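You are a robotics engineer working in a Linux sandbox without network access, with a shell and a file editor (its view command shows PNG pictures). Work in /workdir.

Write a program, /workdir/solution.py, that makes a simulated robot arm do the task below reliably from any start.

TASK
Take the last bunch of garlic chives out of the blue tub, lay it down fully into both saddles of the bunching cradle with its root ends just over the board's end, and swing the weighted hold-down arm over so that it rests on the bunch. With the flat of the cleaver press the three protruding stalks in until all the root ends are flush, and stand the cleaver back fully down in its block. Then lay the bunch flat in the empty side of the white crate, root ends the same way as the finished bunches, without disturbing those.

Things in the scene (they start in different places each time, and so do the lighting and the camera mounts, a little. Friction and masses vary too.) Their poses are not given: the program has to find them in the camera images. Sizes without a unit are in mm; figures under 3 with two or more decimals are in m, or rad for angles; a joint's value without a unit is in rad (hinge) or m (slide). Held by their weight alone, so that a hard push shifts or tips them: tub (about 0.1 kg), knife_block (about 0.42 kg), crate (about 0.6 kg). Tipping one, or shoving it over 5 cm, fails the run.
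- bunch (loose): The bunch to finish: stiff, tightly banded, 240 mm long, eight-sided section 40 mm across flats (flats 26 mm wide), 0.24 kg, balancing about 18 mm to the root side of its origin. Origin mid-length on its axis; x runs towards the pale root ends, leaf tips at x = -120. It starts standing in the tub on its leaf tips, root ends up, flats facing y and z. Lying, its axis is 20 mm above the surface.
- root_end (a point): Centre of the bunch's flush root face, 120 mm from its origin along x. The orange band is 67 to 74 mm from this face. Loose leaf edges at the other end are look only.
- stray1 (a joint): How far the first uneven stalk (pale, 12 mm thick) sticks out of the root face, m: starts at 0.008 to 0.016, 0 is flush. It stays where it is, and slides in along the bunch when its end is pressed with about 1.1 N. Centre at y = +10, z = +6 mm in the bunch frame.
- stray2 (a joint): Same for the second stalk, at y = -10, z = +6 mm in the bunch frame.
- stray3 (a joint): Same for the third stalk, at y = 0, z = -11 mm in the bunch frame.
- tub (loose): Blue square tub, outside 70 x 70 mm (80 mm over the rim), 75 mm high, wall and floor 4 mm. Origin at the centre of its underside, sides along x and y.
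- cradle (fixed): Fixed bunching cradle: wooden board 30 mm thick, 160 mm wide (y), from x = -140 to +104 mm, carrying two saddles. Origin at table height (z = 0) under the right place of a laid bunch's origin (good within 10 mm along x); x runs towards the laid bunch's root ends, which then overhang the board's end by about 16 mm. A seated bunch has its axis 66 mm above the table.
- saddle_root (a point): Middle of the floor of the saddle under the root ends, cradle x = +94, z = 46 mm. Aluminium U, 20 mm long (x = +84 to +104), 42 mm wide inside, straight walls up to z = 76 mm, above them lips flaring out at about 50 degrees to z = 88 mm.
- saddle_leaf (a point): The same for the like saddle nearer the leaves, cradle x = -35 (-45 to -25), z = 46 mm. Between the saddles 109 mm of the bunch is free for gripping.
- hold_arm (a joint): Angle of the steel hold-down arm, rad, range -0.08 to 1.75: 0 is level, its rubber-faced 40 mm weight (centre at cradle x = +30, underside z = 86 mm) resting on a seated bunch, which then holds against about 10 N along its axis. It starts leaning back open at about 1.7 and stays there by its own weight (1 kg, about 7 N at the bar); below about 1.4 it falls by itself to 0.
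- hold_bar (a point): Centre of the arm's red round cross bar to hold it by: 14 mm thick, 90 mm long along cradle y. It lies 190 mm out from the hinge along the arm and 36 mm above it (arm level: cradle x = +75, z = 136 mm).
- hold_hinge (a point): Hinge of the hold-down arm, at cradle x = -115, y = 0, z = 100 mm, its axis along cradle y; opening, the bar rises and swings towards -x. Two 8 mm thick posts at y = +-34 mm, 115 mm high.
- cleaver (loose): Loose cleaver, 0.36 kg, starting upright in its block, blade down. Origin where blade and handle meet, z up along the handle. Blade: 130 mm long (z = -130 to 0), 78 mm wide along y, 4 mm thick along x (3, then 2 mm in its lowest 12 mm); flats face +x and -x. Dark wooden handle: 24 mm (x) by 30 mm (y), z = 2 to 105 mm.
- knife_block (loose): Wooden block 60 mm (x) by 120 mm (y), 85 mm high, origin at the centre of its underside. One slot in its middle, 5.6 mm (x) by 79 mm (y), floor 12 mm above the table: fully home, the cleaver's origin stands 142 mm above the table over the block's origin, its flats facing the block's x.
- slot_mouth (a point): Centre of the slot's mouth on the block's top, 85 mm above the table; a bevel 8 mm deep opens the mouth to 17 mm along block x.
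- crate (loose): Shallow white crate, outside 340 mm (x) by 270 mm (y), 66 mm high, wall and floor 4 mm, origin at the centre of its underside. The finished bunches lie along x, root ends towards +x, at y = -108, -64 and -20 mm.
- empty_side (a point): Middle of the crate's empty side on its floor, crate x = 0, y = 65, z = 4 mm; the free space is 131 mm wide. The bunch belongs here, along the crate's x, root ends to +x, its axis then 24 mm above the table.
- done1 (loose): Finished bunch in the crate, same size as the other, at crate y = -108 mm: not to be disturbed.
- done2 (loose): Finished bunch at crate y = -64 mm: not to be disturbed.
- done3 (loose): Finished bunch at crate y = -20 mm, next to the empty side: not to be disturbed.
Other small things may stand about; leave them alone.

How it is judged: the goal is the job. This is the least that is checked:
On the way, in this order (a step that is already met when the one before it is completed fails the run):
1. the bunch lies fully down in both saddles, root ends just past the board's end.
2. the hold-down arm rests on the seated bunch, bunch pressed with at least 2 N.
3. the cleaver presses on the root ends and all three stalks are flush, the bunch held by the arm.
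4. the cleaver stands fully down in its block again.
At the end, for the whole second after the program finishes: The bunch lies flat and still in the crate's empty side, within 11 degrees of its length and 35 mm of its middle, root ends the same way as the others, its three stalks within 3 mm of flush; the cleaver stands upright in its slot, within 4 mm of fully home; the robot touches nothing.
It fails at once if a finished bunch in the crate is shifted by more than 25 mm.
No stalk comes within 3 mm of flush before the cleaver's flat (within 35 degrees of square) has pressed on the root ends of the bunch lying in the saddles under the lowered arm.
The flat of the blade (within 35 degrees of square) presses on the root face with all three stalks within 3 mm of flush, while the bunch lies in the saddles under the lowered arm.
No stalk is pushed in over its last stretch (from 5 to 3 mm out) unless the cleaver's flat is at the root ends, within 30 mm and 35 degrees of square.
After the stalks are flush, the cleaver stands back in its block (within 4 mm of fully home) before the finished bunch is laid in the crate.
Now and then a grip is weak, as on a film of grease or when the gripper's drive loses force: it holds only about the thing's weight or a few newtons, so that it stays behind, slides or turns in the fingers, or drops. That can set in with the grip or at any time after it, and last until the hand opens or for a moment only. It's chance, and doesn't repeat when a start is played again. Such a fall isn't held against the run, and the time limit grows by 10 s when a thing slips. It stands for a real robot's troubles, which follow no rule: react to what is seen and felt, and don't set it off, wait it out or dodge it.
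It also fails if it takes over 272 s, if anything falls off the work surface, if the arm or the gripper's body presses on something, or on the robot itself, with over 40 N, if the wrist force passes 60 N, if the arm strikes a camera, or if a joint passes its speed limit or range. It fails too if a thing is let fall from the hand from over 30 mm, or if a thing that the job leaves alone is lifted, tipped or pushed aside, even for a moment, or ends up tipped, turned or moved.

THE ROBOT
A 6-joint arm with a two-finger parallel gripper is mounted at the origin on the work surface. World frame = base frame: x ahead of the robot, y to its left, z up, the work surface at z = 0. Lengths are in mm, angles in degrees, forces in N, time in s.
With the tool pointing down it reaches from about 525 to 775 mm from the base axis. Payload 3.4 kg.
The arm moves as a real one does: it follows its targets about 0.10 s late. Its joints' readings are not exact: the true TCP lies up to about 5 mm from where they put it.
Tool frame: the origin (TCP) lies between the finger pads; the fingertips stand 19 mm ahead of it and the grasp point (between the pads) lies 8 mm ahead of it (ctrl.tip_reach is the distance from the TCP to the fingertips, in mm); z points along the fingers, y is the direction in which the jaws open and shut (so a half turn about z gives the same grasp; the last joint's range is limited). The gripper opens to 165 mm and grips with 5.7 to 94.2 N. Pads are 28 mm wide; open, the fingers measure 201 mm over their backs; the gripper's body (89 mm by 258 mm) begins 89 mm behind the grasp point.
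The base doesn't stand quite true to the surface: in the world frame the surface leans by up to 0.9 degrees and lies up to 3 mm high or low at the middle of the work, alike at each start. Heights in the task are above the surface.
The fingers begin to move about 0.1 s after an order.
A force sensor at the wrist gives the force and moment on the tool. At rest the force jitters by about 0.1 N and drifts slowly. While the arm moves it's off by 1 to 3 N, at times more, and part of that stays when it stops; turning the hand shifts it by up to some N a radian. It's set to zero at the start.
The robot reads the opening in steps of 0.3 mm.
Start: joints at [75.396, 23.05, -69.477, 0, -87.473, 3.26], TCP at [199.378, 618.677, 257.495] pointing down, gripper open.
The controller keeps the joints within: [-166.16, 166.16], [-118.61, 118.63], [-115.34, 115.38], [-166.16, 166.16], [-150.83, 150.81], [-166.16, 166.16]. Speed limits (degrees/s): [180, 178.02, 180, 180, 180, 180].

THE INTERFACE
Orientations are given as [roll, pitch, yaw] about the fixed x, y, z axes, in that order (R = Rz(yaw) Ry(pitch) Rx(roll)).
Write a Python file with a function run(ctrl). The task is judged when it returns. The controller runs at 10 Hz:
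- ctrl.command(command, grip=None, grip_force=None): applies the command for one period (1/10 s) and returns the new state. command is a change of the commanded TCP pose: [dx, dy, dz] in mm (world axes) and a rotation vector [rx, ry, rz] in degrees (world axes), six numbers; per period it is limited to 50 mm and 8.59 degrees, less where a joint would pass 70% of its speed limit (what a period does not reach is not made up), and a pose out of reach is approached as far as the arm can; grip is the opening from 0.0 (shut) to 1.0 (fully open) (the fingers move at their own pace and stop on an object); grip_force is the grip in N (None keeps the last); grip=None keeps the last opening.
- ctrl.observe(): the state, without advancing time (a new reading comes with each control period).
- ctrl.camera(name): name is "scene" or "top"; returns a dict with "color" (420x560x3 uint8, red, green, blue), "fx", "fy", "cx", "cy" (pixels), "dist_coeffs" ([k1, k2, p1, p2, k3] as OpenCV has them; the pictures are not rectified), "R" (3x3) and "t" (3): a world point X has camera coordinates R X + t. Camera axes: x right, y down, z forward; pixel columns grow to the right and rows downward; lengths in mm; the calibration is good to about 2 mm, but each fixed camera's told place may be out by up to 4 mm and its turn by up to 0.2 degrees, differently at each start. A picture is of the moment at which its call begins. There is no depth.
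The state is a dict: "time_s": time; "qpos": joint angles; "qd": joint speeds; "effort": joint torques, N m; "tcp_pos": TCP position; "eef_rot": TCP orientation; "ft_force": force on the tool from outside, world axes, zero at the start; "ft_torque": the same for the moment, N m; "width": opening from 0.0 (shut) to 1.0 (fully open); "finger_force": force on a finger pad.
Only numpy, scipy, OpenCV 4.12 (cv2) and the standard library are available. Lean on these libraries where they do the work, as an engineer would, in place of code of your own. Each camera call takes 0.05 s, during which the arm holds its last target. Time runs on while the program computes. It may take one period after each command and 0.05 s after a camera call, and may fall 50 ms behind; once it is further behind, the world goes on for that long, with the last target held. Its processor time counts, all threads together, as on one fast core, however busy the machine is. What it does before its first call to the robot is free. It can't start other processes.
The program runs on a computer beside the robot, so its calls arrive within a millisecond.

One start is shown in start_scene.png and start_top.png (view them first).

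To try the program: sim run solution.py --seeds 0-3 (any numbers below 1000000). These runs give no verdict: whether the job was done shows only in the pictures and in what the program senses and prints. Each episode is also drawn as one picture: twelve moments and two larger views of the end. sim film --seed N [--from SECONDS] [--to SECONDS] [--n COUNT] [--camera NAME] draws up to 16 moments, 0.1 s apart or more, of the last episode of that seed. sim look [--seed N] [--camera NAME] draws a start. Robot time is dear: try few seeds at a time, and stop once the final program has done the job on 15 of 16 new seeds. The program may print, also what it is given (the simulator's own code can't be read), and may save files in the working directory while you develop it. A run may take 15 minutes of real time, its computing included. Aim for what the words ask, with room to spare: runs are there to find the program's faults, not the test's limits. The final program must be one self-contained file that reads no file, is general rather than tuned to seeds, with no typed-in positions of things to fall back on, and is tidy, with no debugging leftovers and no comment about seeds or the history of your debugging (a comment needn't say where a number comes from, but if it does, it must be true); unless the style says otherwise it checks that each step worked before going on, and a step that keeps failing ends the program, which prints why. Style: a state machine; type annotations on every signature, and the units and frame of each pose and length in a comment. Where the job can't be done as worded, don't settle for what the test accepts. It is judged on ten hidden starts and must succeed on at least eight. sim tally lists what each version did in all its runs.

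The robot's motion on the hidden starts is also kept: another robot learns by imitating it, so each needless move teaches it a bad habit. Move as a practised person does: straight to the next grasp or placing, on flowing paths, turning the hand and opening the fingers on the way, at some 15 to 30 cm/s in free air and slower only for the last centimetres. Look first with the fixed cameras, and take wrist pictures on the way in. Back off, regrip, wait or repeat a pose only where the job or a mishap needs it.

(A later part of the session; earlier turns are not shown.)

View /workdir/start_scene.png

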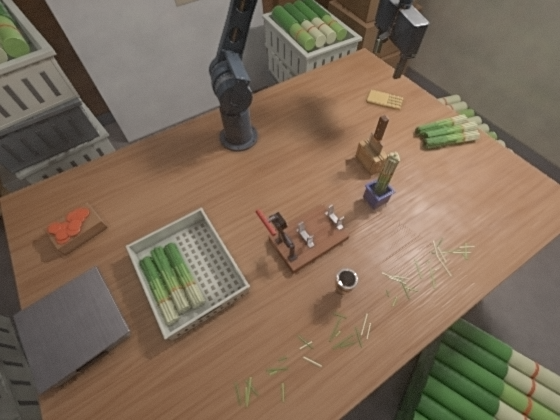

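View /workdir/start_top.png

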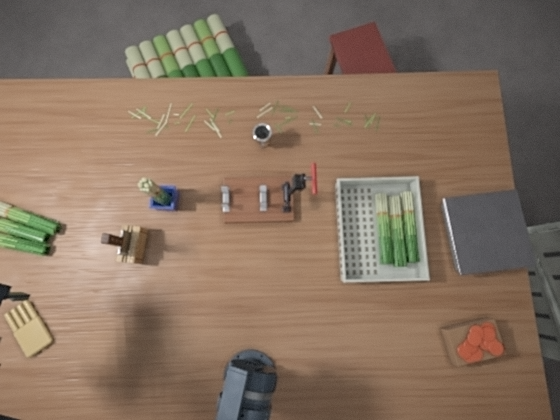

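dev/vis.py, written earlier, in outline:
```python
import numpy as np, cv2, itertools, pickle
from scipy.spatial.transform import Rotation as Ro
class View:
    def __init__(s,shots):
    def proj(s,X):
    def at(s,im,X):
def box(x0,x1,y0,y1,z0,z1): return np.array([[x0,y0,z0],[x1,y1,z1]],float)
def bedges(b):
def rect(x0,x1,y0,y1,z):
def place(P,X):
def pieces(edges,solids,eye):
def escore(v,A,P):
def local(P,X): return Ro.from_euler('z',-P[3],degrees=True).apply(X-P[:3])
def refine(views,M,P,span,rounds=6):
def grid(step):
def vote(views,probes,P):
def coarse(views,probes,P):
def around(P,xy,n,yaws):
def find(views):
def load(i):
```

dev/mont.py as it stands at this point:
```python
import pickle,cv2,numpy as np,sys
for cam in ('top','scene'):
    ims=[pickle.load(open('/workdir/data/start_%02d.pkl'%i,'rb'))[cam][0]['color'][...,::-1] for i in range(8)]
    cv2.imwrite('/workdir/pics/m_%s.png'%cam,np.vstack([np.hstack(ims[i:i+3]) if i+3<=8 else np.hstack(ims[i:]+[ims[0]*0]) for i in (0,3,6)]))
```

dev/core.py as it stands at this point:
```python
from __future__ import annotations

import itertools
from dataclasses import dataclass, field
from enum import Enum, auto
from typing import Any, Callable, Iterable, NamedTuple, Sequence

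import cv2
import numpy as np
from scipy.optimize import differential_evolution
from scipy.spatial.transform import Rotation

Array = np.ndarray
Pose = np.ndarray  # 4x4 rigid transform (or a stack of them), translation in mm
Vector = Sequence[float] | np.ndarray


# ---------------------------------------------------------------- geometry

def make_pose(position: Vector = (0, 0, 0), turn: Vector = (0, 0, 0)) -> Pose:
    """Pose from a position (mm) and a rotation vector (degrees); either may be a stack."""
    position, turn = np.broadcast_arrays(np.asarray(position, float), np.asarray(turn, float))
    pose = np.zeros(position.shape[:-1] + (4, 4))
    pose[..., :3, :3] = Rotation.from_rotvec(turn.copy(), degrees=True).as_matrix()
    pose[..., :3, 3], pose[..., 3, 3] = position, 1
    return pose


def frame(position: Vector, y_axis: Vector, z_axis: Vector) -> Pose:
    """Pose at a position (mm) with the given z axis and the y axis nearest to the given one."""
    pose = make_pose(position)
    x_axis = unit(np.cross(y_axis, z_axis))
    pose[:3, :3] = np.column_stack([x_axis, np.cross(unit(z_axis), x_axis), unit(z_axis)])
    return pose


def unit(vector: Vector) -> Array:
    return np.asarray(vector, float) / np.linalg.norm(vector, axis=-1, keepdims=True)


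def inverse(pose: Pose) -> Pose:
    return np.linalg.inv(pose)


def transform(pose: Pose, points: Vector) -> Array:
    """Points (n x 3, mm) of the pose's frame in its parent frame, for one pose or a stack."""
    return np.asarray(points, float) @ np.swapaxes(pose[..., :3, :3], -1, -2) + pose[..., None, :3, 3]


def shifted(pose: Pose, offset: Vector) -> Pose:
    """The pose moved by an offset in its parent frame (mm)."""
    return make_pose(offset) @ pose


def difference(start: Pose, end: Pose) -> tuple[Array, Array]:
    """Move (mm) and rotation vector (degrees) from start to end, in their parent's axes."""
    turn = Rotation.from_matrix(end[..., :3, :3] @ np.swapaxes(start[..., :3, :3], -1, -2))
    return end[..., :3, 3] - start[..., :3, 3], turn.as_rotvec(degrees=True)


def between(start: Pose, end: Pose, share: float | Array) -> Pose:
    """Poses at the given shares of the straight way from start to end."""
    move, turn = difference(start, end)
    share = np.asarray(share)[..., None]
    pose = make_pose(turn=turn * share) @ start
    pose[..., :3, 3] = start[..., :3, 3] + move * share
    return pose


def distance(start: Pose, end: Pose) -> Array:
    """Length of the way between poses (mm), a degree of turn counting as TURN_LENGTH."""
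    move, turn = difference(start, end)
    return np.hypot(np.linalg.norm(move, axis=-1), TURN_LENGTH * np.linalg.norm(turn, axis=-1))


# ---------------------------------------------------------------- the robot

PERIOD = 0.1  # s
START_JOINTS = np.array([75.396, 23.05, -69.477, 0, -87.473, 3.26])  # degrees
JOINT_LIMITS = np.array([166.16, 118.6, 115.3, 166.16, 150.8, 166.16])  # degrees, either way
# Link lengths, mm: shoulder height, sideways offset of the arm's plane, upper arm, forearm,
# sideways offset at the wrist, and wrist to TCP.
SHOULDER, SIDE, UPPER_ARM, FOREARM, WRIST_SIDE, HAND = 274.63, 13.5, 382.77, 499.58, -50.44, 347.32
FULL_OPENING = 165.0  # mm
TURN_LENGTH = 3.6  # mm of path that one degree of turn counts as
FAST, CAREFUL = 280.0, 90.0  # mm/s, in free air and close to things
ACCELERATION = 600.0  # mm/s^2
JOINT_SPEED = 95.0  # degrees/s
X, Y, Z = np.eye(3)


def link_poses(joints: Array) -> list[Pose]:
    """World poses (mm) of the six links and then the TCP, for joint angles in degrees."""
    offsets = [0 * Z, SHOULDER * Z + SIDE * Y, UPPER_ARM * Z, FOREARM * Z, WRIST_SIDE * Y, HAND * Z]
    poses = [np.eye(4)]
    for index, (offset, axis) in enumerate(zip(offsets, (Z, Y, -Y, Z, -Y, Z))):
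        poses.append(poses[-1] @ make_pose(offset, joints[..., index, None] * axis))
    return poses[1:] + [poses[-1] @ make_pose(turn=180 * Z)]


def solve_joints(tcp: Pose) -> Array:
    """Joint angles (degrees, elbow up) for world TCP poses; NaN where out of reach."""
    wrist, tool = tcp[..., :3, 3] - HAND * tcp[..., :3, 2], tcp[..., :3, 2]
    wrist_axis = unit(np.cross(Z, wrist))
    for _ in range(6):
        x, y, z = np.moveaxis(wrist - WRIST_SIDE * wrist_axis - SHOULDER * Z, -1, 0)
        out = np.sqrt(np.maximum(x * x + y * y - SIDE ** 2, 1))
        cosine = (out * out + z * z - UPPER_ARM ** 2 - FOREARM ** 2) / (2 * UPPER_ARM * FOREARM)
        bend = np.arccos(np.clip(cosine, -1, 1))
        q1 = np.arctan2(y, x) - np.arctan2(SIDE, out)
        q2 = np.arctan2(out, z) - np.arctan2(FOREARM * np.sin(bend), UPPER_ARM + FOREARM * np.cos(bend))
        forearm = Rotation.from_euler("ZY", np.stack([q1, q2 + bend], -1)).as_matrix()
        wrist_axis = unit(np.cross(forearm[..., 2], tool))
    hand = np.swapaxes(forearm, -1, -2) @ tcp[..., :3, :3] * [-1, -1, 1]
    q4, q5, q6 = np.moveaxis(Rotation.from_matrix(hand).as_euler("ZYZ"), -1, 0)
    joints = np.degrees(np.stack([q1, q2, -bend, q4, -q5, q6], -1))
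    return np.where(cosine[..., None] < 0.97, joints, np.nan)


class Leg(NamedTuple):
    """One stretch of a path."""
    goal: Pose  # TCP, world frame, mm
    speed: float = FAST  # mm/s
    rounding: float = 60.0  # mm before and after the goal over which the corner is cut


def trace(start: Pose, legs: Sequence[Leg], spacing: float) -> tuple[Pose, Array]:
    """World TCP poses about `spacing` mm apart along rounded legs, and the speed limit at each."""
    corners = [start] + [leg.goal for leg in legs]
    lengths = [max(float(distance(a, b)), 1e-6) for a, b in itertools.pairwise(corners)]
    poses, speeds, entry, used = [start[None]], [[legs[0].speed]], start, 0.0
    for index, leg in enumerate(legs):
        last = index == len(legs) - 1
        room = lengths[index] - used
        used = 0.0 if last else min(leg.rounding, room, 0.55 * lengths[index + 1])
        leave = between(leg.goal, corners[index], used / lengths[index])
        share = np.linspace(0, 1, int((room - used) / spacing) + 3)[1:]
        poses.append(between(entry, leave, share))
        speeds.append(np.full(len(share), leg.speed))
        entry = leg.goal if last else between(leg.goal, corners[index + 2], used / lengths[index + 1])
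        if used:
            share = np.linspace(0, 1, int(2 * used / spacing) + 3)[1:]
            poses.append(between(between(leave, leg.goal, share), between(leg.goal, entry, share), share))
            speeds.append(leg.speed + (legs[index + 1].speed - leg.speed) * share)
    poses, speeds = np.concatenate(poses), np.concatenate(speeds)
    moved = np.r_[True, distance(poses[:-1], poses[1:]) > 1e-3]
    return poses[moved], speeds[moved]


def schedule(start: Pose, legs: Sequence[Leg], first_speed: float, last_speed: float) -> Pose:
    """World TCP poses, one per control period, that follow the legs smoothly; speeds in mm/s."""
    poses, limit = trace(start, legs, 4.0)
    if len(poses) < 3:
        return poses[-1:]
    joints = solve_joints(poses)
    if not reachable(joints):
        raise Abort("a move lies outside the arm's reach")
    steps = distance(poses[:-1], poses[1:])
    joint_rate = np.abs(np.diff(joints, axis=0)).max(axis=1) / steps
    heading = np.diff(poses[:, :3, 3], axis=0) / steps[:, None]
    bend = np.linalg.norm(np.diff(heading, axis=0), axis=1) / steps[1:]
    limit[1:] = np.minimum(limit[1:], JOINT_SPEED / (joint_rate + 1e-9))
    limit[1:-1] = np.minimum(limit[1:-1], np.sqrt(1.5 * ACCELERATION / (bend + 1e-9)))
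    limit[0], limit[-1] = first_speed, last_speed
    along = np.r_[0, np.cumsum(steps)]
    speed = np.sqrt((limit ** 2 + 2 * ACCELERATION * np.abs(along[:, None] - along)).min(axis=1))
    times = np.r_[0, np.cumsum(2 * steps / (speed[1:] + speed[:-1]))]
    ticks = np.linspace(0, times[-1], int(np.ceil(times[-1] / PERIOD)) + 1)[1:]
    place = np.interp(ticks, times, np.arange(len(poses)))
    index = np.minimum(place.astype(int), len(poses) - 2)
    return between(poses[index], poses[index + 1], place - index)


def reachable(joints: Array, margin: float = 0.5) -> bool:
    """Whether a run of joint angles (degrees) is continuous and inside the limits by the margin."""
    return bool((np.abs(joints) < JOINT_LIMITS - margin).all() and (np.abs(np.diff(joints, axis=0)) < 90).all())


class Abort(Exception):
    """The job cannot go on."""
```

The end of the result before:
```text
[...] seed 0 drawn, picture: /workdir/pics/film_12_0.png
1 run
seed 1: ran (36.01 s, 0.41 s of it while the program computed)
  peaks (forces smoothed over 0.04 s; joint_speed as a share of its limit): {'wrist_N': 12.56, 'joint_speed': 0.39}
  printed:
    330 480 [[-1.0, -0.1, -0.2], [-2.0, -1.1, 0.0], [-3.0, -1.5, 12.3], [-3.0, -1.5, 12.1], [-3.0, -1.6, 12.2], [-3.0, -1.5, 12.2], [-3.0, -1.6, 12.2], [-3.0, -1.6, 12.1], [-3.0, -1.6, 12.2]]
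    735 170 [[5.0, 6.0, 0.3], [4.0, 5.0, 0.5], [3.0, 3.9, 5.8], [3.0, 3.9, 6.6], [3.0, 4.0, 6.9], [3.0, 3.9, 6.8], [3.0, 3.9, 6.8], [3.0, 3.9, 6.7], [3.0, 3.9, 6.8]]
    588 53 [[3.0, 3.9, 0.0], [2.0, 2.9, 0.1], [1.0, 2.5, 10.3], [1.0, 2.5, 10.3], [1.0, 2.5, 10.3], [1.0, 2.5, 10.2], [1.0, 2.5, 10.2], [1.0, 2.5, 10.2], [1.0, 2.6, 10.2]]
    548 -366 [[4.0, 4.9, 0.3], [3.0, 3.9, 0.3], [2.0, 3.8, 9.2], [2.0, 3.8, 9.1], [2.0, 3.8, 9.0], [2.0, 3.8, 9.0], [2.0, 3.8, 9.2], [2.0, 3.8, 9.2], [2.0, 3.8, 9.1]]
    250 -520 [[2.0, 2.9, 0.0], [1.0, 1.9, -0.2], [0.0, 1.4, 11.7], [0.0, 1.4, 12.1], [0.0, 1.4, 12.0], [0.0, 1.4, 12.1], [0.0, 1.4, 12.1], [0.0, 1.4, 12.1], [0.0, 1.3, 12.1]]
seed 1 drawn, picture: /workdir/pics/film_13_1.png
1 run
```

```bash
cd /workdir; cat > dev/an_touch.py <<'E'
import sys; sys.path.insert(0,'dev')
from vis import *
from scipy.optimize import differential_evolution
A=np.array([[330,480,-1.4],[735,170,4.0],[601,11,2.85],[588,53,2.6],[520,-333,3.4],[548,-366,3.8],[250,-520,1.5]])
c=np.linalg.lstsq(np.c_[np.ones(7),A[:,:2]],A[:,2],rcond=None)[0];print(c*[1,1000,1000],np.c_[np.ones(7),A[:,:2]]@c-A[:,2])
def model(w):
    hx,hy,z0,z1,fw,ft=25.3,126.5,-97,-202,12.5,17.7
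    B=[box(-hx,hx,-hy,hy,z1,z0),box(-fw,fw,w+1,w+ft,z0+15,19),box(-fw,fw,-w-ft,-w-1,z0+15,19)]
    return sum(map(bedges,B),[]),B+[box(-28,28,-28,28,-400,z1)]
Z=np.zeros(4);ims=[]
for n in (0,1):
    sh,rec=pickle.load(open('data/touch%d.pkl'%n,'rb'))
    for (s,a,b),_,xyz in rec:
        R=Ro.from_euler('xyz',s['eef_rot'],degrees=True).as_matrix();p=s['tcp_pos'];out=[]
        for cam in (a,b):
            cam=dict(cam); cam['t']=cam['R']@p+cam['t']; cam['R']=cam['R']@R; v=View([cam]); c0=v.c.copy(); M=model(s['width']*82.5); E=pieces(*M,v.eye)
            def f(x): v.c=c0+x; return -escore(v,E,Z)[0]
            r=differential_evolution(f,[(-4,4)]*2,seed=0,tol=1e-4,polish=False); f(r.x); out.append(np.r_[r.x,-r.fun]); ims.append(draw(v,M,Z,66.67,3,(0,0,-90)))
        print(n,np.round(xyz),*out)
cv2.imwrite('pics/za.png',np.vstack([np.hstack(ims[i:i+4]) for i in range(0,12,4)]))
E
python3 dev/an_touch.py
```

View /workdir/pics/za.png

```text
[-2.98 10.02 -3.6 ] [-0.   -0.23  0.15  0.12  0.03  0.03 -0.1 ]
0 [330 480   0] [-1.18 -0.88  6.38] [ 0.14 -1.78  6.16]
0 [735 170   0] [-1.35 -0.28  4.74] [ 0.75 -1.65  6.23]
0 [601.  11.  30.] [-1.25 -2.12  4.36] [ 0.59 -1.21  5.75]
0 [ 520. -333.    4.] [-2.13 -2.19  3.63] [ 0.46 -1.11  5.4 ]
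0 [ 250 -520    0] [-0.54 -2.13  4.01] [ 0.15 -0.73  4.82]
1 [330 480   0] [-2.69  2.15  4.61] [-0.05 -0.18  4.99]
1 [735 170   0] [-3.34  1.55  5.53] [ 0.54 -0.64  5.34]
1 [588.  53.  30.] [-3.08  1.03  5.68] [ 1.01 -0.33  5.39]
1 [ 548. -366.    4.] [-3.39 -0.07  4.29] [2.21 0.37 4.32]
1 [ 250 -520    0] [-3.3  -1.04  4.17] [1.98 1.21 4.08]
```

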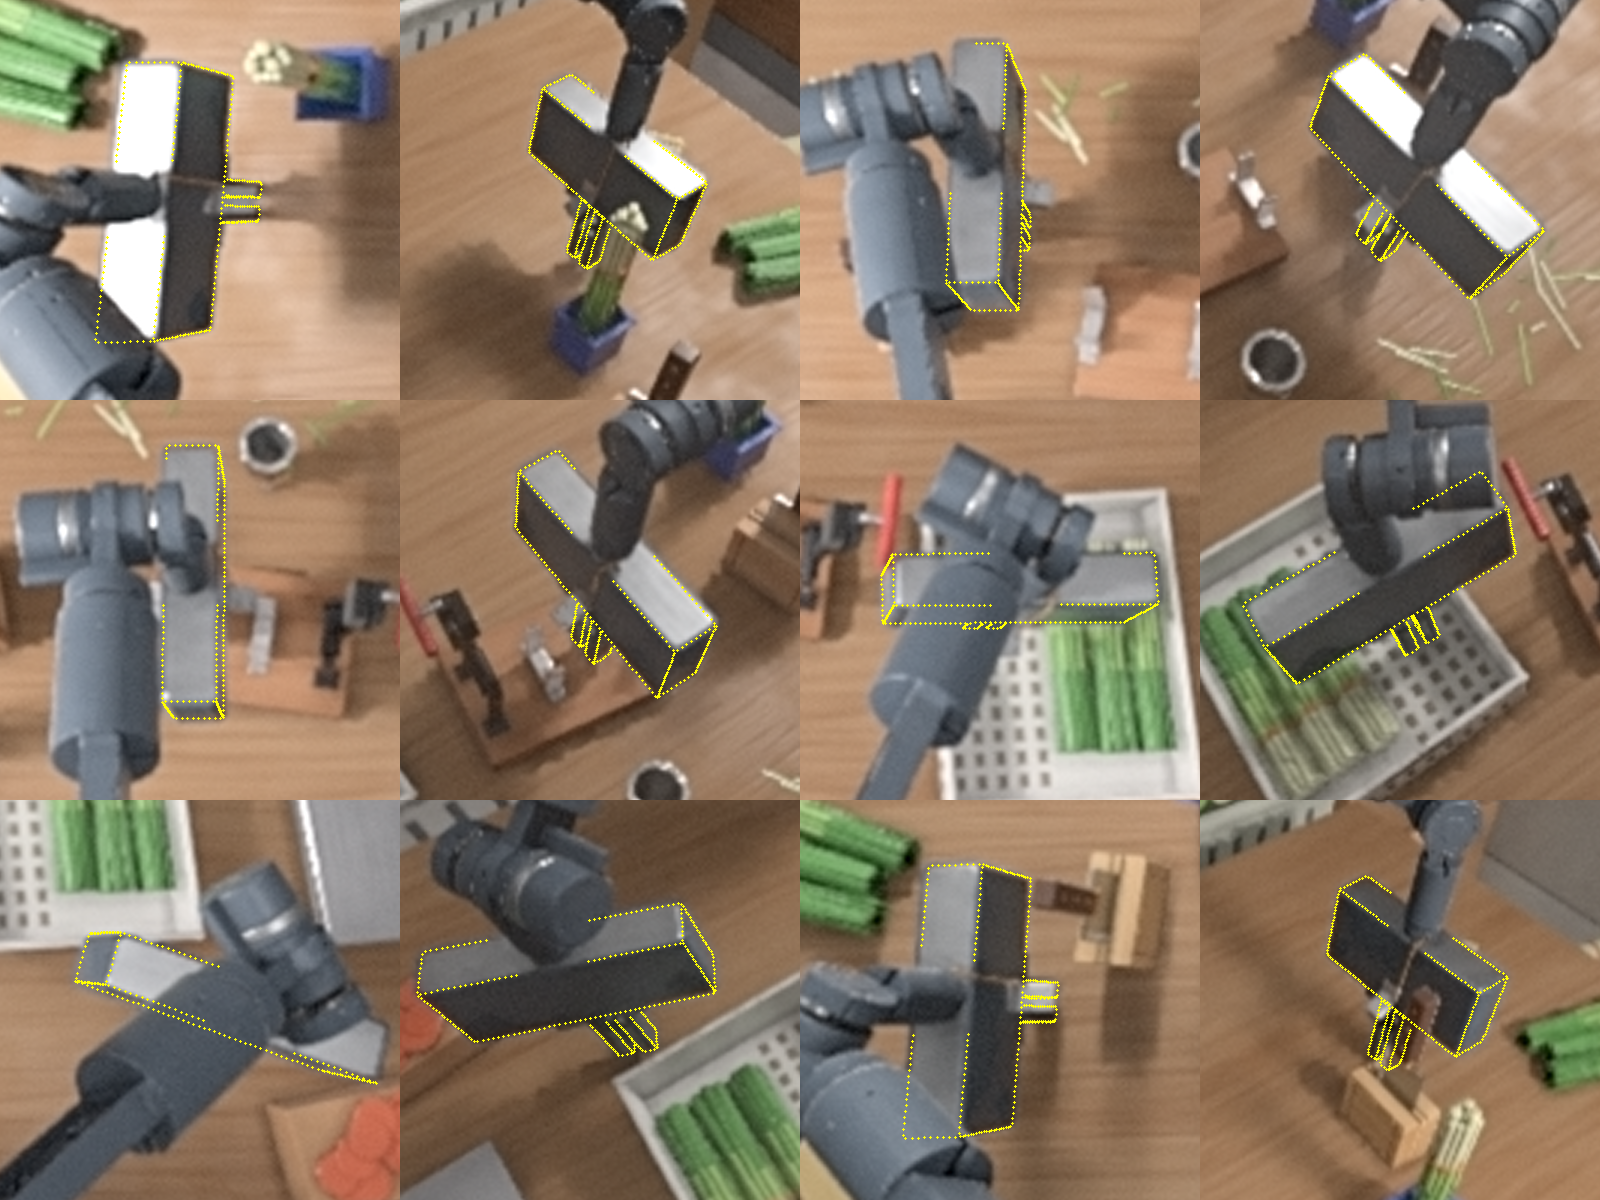

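```bash
cd /workdir; cat > dev/part2.py <<'E'


# ---------------------------------------------------------------- shapes

def box(x0: float, x1: float, y0: float, y1: float, z0: float, z1: float) -> Array:
    """Lowest and highest corner of a box, mm."""
    return np.array([[x0, y0, z0], [x1, y1, z1]], float)


def lattice(*values: Iterable[float]) -> Array:
    """All combinations of the values, one per row."""
    return np.array(list(itertools.product(*values)), float)


def box_edges(*boxes: Array) -> list[Array]:
    """The edges (2 x 3, mm) of boxes; a flat box gives a rectangle."""
    return [np.array([a, b]) for solid in boxes
            for a, b in itertools.combinations(np.unique(lattice(*solid.T), axis=0), 2) if (a != b).sum() == 1]


def skin(boxes: Sequence[Array], spacing: float) -> Array:
    """Points on the faces of boxes, at most `spacing` mm apart."""
    faces = []
    for low, high in boxes:
        points = lattice(*(np.linspace(a, b, int(np.ceil((b - a) / spacing)) + 1) for a, b in zip(low, high)))
        faces.append(points[((points == low) | (points == high)).any(axis=1)])
    return np.concatenate(faces)


@dataclass
class Shape:
    """What a thing fills and how it looks, in its own frame, mm."""
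    solids: list[Array]  # boxes that block the view and the way
    edges: list[Array] = field(default_factory=list)  # sharp edges
    rods: list[tuple[Array, float]] = field(default_factory=list)  # axis and radius of round parts
    patches: list[tuple[str, Array]] = field(default_factory=list)  # colour, and points that show it
    height: float = 0.0  # of the middle of what is seen


class Body(NamedTuple):
    shape: Shape
    pose: Pose  # world frame, mm


PALM = box(-25.3, 25.3, -126.5, 126.5, -202, -97)
HAND_SOLIDS = [PALM, box(-20, 20, -110, 110, -97, -81), box(-66, -25, -18, 18, -125, -85),
               box(-27, 27, -27, 27, -347, -202)]  # TCP frame: palm, finger rail, bracket, wrist
ARM_SHAPES = {2: Shape([box(-24, 24, -24, 24, 0, 290), box(-45, 45, -45, 45, 290, 450)]),
              3: Shape([box(-42, 42, -70, 85, -42, 42)])}  # by link: forearm, wrist housing


def hand_shape(opening: float) -> Shape:
    """The gripper in the TCP frame at an opening in mm; the fingers are its last two solids."""
    inner, outer = opening / 2 + 1, opening / 2 + 18
    fingers = [box(-13, 13, inner, outer, -81, 19), box(-13, 13, -outer, -inner, -81, 19)]
    return Shape(HAND_SOLIDS + fingers, box_edges(PALM, *fingers), height=-120)


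TUB = Shape([box(-35, 35, -35, 35, 0, 70), box(-40, 40, -40, 40, 70, 75)],
            box_edges(box(-35, 35, -35, 35, 0, 70), box(-40, 40, -40, 40, 75, 75), box(-31, 31, -31, 31, 75, 75)),
            patches=[("blue", lattice((-26, 0, 26), (-26, 0, 26), (45, 73)))], height=55)

BUNCH_HALF, BUNCH_RADIUS = 120.0, 20.0  # mm
BUNCH = Shape([box(-120, 120, -20, 20, -20, 20)], rods=[(np.array([-115 * X, 118 * X]), 21.5)],
              patches=[("green", lattice(range(-110, 30, 15), [0], [0])), ("pale", lattice(range(62, 115, 10), [0], [0]))])

BLADE, HANDLE = box(-2, 2, -39, 39, -130, 0), box(-12, 12, -15, 15, 2, 105)
CLEAVER = Shape([BLADE, HANDLE], box_edges(box(0, 0, -39, 39, -130, 0), HANDLE),
                patches=[("brown", lattice([0], [0], range(15, 100, 12)))])
CLEAVER_HOME = make_pose(142 * Z)  # block frame
BLOCK = Shape([box(-30, 30, -60, 60, 0, 85)], box_edges(box(-30, 30, -60, 60, 0, 85)), height=50)
LOADED_BLOCK = Shape(BLOCK.solids + [solid + 142 * Z for solid in CLEAVER.solids],
                     BLOCK.edges + [edge + 142 * Z for edge in CLEAVER.edges],
                     patches=[(colour, points + 142 * Z) for colour, points in CLEAVER.patches], height=110)

BAR = np.array([190.0, 0, 36])  # hold-down arm's frame: origin on the hinge, x along the arm
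OPEN_ANGLE = 97.4  # degrees
HOLD_ARM = Shape([box(-10, 200, -10, 10, -10, 10), box(122, 168, -22, 22, -14, 28), box(183, 197, -45, 45, 29, 43)],
                 rods=[(np.array([BAR - 44 * Y, BAR + 44 * Y]), 7.0)],
                 patches=[("red", BAR + lattice([0], range(-42, 43, 12), [0]))])
SEAT = make_pose(66 * Z)  # a seated bunch, cradle frame


def hold_arm_pose(angle: float | Array) -> Pose:
    """The hold-down arm in the cradle frame (mm) at an angle in degrees."""
    return make_pose([-115, 0, 100], -np.asarray(angle)[..., None] * Y)


BOARD = box(-140, 104, -80, 80, 0, 30)
SADDLES = [box(x - 10, x + 10, -34, 34, 30, 88) for x in (94, -35)]
CRADLE = Shape([BOARD, box(-125, -105, -38, 38, 30, 115)] + SADDLES,
               box_edges(BOARD), height=30,
               patches=[("red", transform(hold_arm_pose(OPEN_ANGLE), HOLD_ARM.patches[0][1])),
                        ("grey", lattice((94, -35), (-12, 0, 12), [46])),
                        ("grey", lattice((94, -35), (-28, 28), [82])),
                        ("dark", lattice([-115], (-30, -10, 10, 30), [100]))])

CRATE = Shape([box(-178, 178, -143, -131, 0, 66), box(-178, 178, 131, 143, 0, 66), box(-178, -166, -131, 131, 0, 66),
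               box(166, 178, -131, 131, 0, 66), box(-125, 125, -128, 0, 0, 44)],
              box_edges(box(-176, 176, -141, 141, 66, 66), box(-166, 166, -131, 131, 66, 66)), height=66,
              patches=[("green", lattice((-90, -30), (-100, -64, -20), [40])),
                       ("grey", np.r_[lattice((-140, 0, 140), (40, 100), [30]), lattice([145], (-100, -30), [40])]),
                       ("grey", np.r_[lattice((-168, -80, 0, 80, 168), (-133, 133), [66]),
                                      lattice((-168, 168), (-60, 0, 60), [66])])])
EMPTY_SIDE = make_pose([0, 65, 24])  # a packed bunch, crate frame

# The work surface in the world frame as the joints read it, measured by touch with the fingertips.
SURFACE = make_pose([0, 0, -3.0], [-0.206, -0.574, 0])
UP = SURFACE[:3, 2]


def on_surface(places: Vector) -> Pose:
    """World poses of things standing on the surface at (x mm, y mm, yaw degrees)."""
    places = np.asarray(places, float)
    return SURFACE @ make_pose(places * [1, 1, 0], places * Z)


def robot_bodies(joints: Array, opening: float) -> list[Body]:
    """The arm's outer links and, last, the gripper, for joints in degrees and an opening in mm."""
    links = link_poses(joints)
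    return [Body(shape, links[index]) for index, shape in ARM_SHAPES.items()] + [Body(hand_shape(opening), links[-1])]


def clearance(points: Array, bodies: Sequence[Body]) -> float:
    """Least distance (mm) from world points to the bodies and the surface."""
    points = points.reshape(-1, 3)
    least = float(((points - SURFACE[:3, 3]) @ UP).min(initial=100))
    for shape, pose in bodies:
        local = transform(inverse(pose), points)
        bounds = np.array(shape.solids)
        local = local[((local > bounds.min(axis=(0, 1)) - least) & (local < bounds.max(axis=(0, 1)) + least)).all(axis=1)]
        outside = np.maximum(np.maximum(bounds[:, None, 0] - local, local - bounds[:, None, 1]), 0)
        least = min(least, float(np.linalg.norm(outside, axis=-1).min(initial=least)))
    return least


def hidden(points: Array, eye: Array, bodies: Sequence[Body]) -> Array:
    """Which world points (mm) lie behind or inside one of the bodies as seen from the eye."""
    result = np.zeros(len(points), bool)
    for shape, pose in bodies:
        local = transform(inverse(pose), np.r_[points, eye[None]])
        cores = np.array(shape.solids)[:, :, None] + np.array([0.4, -0.4])[:, None, None]
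        reach = (cores - local[:-1]) / (local[-1] - local[:-1] + 1e-9)
        result |= (np.maximum(reach.min(axis=1).max(axis=-1), 0) < reach.max(axis=1).min(axis=-1)).any(axis=0)
    return result


# ---------------------------------------------------------------- seeing

def ramp(values: Array, zero: float, one: float) -> Array:
    return np.clip((values - zero) / (one - zero), 0, 1)


class View:
    """One picture with its calibration."""

    def __init__(self, shot: dict[str, Any], shift: Vector = (0, 0)) -> None:
        self.rotation, self.translation = np.asarray(shot["R"]), np.asarray(shot["t"])  # world to camera, mm
        self.eye = -self.rotation.T @ self.translation  # world frame, mm
        self.focal, self.centre = np.array([shot["fx"], shot["fy"]]), np.array([shot["cx"], shot["cy"]])
        self.radial = np.asarray(shot["dist_coeffs"])[[4, 1, 0]]
        self.shift = np.asarray(shift, float)  # pixels by which things appear off their projection
        self.rgb = shot["color"].astype(np.float32)
        tone = 16 * np.sqrt(self.rgb)
        self.slopes = [cv2.Scharr(tone, -1, *order, scale=1 / 32) for order in ((1, 0), (0, 1))]

    @cached_property
    def colours(self) -> dict[str, Array]:
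        """How much (0 to 1) each pixel shows each of the colours that the things have."""
        red, green, blue = cv2.split(self.rgb + 1)
        top, bottom = cv2.max(cv2.max(red, green), blue), cv2.min(cv2.min(red, green), blue)
        small = cv2.resize(top, None, fx=0.25, fy=0.25, interpolation=cv2.INTER_AREA).clip(1, 255).astype(np.uint8)
        light = top / cv2.resize(cv2.medianBlur(small, 21), top.shape[::-1])
        warmth, yellow = (red - green) / red, (green - blue) / green
        dark = ramp(light, 0.7, 0.5)
        return {"blue": ramp((blue - cv2.max(red, green)) / blue, 0.05, 0.2),
                "red": ramp(warmth, 0.38, 0.5) * ramp((green - blue) / red, 0.15, 0.08),
                "green": ramp(-warmth, -0.03, 0.1) * ramp(yellow, 0.1, 0.25),
                "pale": ramp(np.abs(warmth - 0.04), 0.13, 0.07) * ramp(yellow, 0.06, 0.14) * ramp(light, 0.45, 0.65),
                "grey": ramp(1 - bottom / top, 0.25, 0.15) * ramp(light, 0.5, 0.7),
                "dark": dark,
                "brown": dark * ramp((red - blue) / red, 0.12, 0.28) * ramp(warmth, 0.08, 0.2)}

    def project(self, points: Array) -> Array:
        """Pixels at which world points (mm) appear."""
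        local = points @ self.rotation.T + self.translation
        flat = local[..., :2] / local[..., 2:]
        square = flat[..., :1] ** 2 + flat[..., 1:] ** 2
        return flat * (1 + square * np.polyval(self.radial, square)) * self.focal + self.centre + self.shift

    def colour_at(self, colour: str, points: Array) -> Array:
        """Amount of a colour at world points (poses x points x 3, mm)."""
        return cv2.remap(self.colours[colour], self.project(points).astype(np.float32), None, cv2.INTER_LINEAR)

    def outline(self, body: Body, others: Sequence[Body]) -> Array:
        """The body's visible edges as short pieces of three points each, in its own frame, mm."""
        eye = transform(inverse(body.pose), [self.eye])[0]
        edges = list(body.shape.edges)
        for axis, radius in body.shape.rods:
            side = radius * unit(np.cross(axis[1] - axis[0], eye - axis[0]))
            edges += [axis + side, axis - side]
        pieces = []
        for start, end in edges:
            count = 3 * max(1, round(np.linalg.norm(end - start) / 16))
            pieces.append((start + (np.arange(count)[:, None] + 0.5) / count * (end - start)).reshape(-1, 3, 3))
        pieces = np.concatenate(pieces)
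        points = transform(body.pose, pieces.reshape(-1, 3))
        pixels = self.project(points)
        lost = hidden(points, self.eye, [*others] if body.shape.rods else [body, *others])
        lost |= ((pixels < 6) | (pixels > np.array(self.rgb.shape[1::-1]) - 6)).any(axis=1)
        return pieces[~lost.reshape(-1, 3).any(axis=1)]

    def contrast(self, pixels: Array) -> Array:
        """Summed edge strength across pieces of outline (trials x points x 2, pixels)."""
        if not pixels.size:
            return np.zeros(len(pixels))
        slopes = [cv2.remap(slope, pixels.astype(np.float32), None, cv2.INTER_CUBIC) for slope in self.slopes]
        across, down = ((slope[:, 0::3] + slope[:, 1::3] + slope[:, 2::3]) / 3 for slope in slopes)
        along = pixels[:, 2::3] - pixels[:, 0::3]
        length = np.linalg.norm(along, axis=-1) + 1e-6
        strength = np.linalg.norm(across * along[..., 1:] - down * along[..., :1], axis=-1) / length
        return (length * (np.sqrt(strength + 2) - 2)).sum(axis=1)


def climb(score: Callable[[Array], Array], spans: Vector, points: int = 7, rounds: int = 7) -> tuple[Array, float]:
    """The offsets within about +-spans that score best, by a grid search that narrows."""
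    best, spans = np.zeros(len(spans)), np.asarray(spans, float)
    for count in [points] + [3] * rounds:
        trials = best + lattice(*(np.linspace(-span, span, count) if span else [0] for span in spans))
        scores = score(trials)
        best, spans = trials[scores.argmax()], spans * (1.2 / (count - 1))
    return best, float(scores.max())


def fit_edges(views: Sequence[View], body: Body, spans: Vector, others: Sequence[Body] = (),
              points: int = 7, rounds: int = 7) -> tuple[Pose, float]:
    """World pose whose edges match best within +-spans (x, y, z mm and turns in degrees, own frame)."""
    outlines = [view.outline(body, others).reshape(-1, 3) for view in views]

    def score(offsets: Array) -> Array:
        poses = body.pose @ make_pose(offsets[:, :3], offsets[:, 3:])
        return sum(view.contrast(view.project(transform(poses, line))) for view, line in zip(views, outlines))

    best, strength = climb(score, spans, points, rounds)
    return body.pose @ make_pose(best[:3], best[3:]), strength


def colour_match(views: Sequence[View], patches: Sequence[tuple[str, Array]], poses: Pose) -> Array:
    """For each world pose, how well (0 to 1) every view shows the patches' colours."""
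    return np.mean([np.min([view.colour_at(colour, transform(poses, points)).mean(axis=1) for view in views], axis=0)
                    for colour, points in patches], axis=0)


def best_place(views: Sequence[View], patches: Sequence[tuple[str, Array]], poses: Pose, name: str) -> Pose:
    """The world pose at which the patches' colours are seen best."""
    match = colour_match(views, patches, poses)
    if match.max() < 0.25:
        raise Abort(f"the {name} is not to be seen")
    return poses[match.argmax()]


def work_area(spacing: float, yaws: Iterable[float] = (0,)) -> Pose:
    """World poses on the surface in front of the robot, `spacing` mm apart, at the yaws in degrees."""
    places = lattice(np.arange(200, 850, spacing), np.arange(-700, 700, spacing), yaws)
    radius = np.hypot(places[:, 0], places[:, 1])
    return on_surface(places[(radius > 400) & (radius < 850)])


def nearby(pose: Pose, reach: float, count: int, yaws: Iterable[float]) -> Pose:
    """Poses on a count x count grid within `reach` mm of a pose, at further yaws in degrees."""
    offsets = lattice(np.linspace(-reach, reach, count), np.linspace(-reach, reach, count), yaws)
    return pose @ make_pose(offsets * [1, 1, 0], offsets * Z)


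def best_yaw(views: Sequence[View], body: Body, yaws: Iterable[float]) -> Pose:
    """Rough world pose of a standing thing whose place is about known, tried at yaws in degrees."""
    fits = [fit_edges(views, Body(body.shape, body.pose @ make_pose(turn=yaw * Z)), [12, 12, 0, 0, 0, 15], rounds=1)
            for yaw in yaws]
    return max(fits, key=lambda fit: fit[1])[0]


def find_things(views: Sequence[View]) -> dict[str, list[Pose]]:
    """World pose of each standing thing according to each view."""
    area = work_area(8)
    tub = best_yaw(views, Body(TUB, best_place(views, TUB.patches, area, "tub")), (-30, 0, 30))

    bar = transform(hold_arm_pose(OPEN_ANGLE), [BAR])[0]
    under_bar = best_place(views, [("red", lattice((-12, 0, 12), (-12, 0, 12), [bar[2]]))], area, "red bar")
    cradle = best_place(views, CRADLE.patches, nearby(under_bar, 16, 9, range(0, 360, 4)) @ make_pose(-bar[0] * X), "cradle")

    away = area[np.linalg.norm(area[:, :3, 3] - under_bar[:3, 3], axis=1) > 130]
    block = best_yaw(views, Body(LOADED_BLOCK, best_place(views, LOADED_BLOCK.patches, away, "cleaver")), range(0, 180, 30))

    crate = best_place(views, CRATE.patches[:2], work_area(25, range(0, 360, 15)), "crate")
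    crate = best_place(views, CRATE.patches, nearby(crate, 40, 11, range(-21, 22, 3)), "crate")

    standing = make_pose((BUNCH_HALF + 4) * Z, -90 * Y)
    bunch, arm = Body(BUNCH, tub @ standing), Body(HOLD_ARM, cradle @ hold_arm_pose(OPEN_ANGLE))
    wanted = {"tub": (Body(TUB, tub), [bunch]), "cradle": (Body(CRADLE, cradle), [arm, bunch]),
              "block": (Body(LOADED_BLOCK, block), [bunch]), "crate": (Body(CRATE, crate), [])}
    found = {name: [fit_edges([view], body, [14, 14, 0, 0, 0, 6], others, points=9)[0] for view in views]
             for name, (body, others) in wanted.items()}
    return found
E
sed -i 's/^from enum import Enum, auto/from enum import Enum, auto\nfrom functools import cached_property/' dev/core.py
cat dev/core.py dev/part2.py > dev/lib.py
cat > dev/viz.py <<'E'
import numpy as np,cv2
def draw(L,v,bodies,centre,half=50,k=4,others=()):
    u=v.project(np.array(centre,float))-half
    im=cv2.warpAffine(v.rgb[...,::-1].astype(np.uint8),np.array([[k,0,-u[0]*k],[0,k,-u[1]*k]],float),(int(round(2*half*k)),)*2,flags=cv2.INTER_CUBIC)
    for b in bodies:
        for p in v.project(L.transform(b.pose,v.outline(b,others).reshape(-1,3))): cv2.circle(im,tuple(((p-u)*k).round().astype(int).tolist()),1,(255,255,0),-1)
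    return im
def sheet(ims,n,f='/workdir/pics/za.png'):
    ims=list(ims)+[ims[0]*0]*(-len(ims)%n); cv2.imwrite(f,np.vstack([np.hstack(ims[i:i+n]) for i in range(0,len(ims),n)]))
E
cat > dev/t1.py <<'E'
import sys,pickle,time; sys.path.insert(0,'dev')
import lib as L; from lib import *; from viz import *
np.set_printoptions(precision=1,suppress=True,linewidth=200)
def xyy(T): return np.array([T[0,3],T[1,3],np.degrees(np.arctan2(T[1,0],T[0,0]))])
ims=[]
for i in range(8):
    d=pickle.load(open('data/start_%02d.pkl'%i,'rb')); t=time.time(); vs=[View(d[c][0]) for c in('top','scene')]; f=find_things(vs); print(i,round(time.time()-t,2))
    for n,(a,b) in f.items(): print('  ',n,xyy(a),xyy(b)-xyy(a))
    # per-camera shift that makes them agree on the tub
    for v,T in zip(vs,f['tub']):
        m=between(*f['tub'],.5); v.shift=v.project(transform(T,[55*Z])[0])-v.project(transform(m,[55*Z])[0])
    B,s=fit_edges(vs,Body(BUNCH,m@make_pose(124*Z,-90*Y)),[0,12,12,0,5,5],[Body(Shape([box(-40,40,-40,40,0,75)]),m)],points=7); r=inverse(m)@B
    print('   bunch in tub',r[:3,3],np.degrees(r[:2,0]))
    for v in vs: v.shift=v.shift*1; ims.append(draw(L,v,[Body(BUNCH,B)],B[:3,3]+20*Z,33.33,6))
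    for v in vs: v.shift=v.shift*0
    A=[]
    for v,T in zip(vs,f['cradle']):
        ang,_=climb(lambda a: v.contrast(v.project(transform(T@hold_arm_pose(OPEN_ANGLE+a[:,0]),v.outline(Body(HOLD_ARM,T@hold_arm_pose(OPEN_ANGLE)),[]).reshape(-1,3)))),[6],13); A.append(ang[0]+OPEN_ANGLE)
    print('   angle',np.array(A))
sheet(ims,4)
E
python3 dev/t1.py
```

View /workdir/pics/za.png

```text
Traceback (most recent call last):
  File "/workdir/dev/t1.py", line 7, in <module>
    d=pickle.load(open('data/start_%02d.pkl'%i,'rb')); t=time.time(); vs=[View(d[c][0]) for c in('top','scene')]; f=find_things(vs); print(i,round(time.time()-t,2))
                                                                                                                    ~~~~~~~~~~~^^^^
  File "/workdir/dev/lib.py", line 469, in find_things
    under_bar = best_place(views, [("red", lattice((-12, 0, 12), (-12, 0, 12), [bar[2]]))], area, "red bar")
  File "/workdir/dev/lib.py", line 439, in best_place
    raise Abort(f"the {name} is not to be seen")
lib.Abort: the red bar is not to be seen
```

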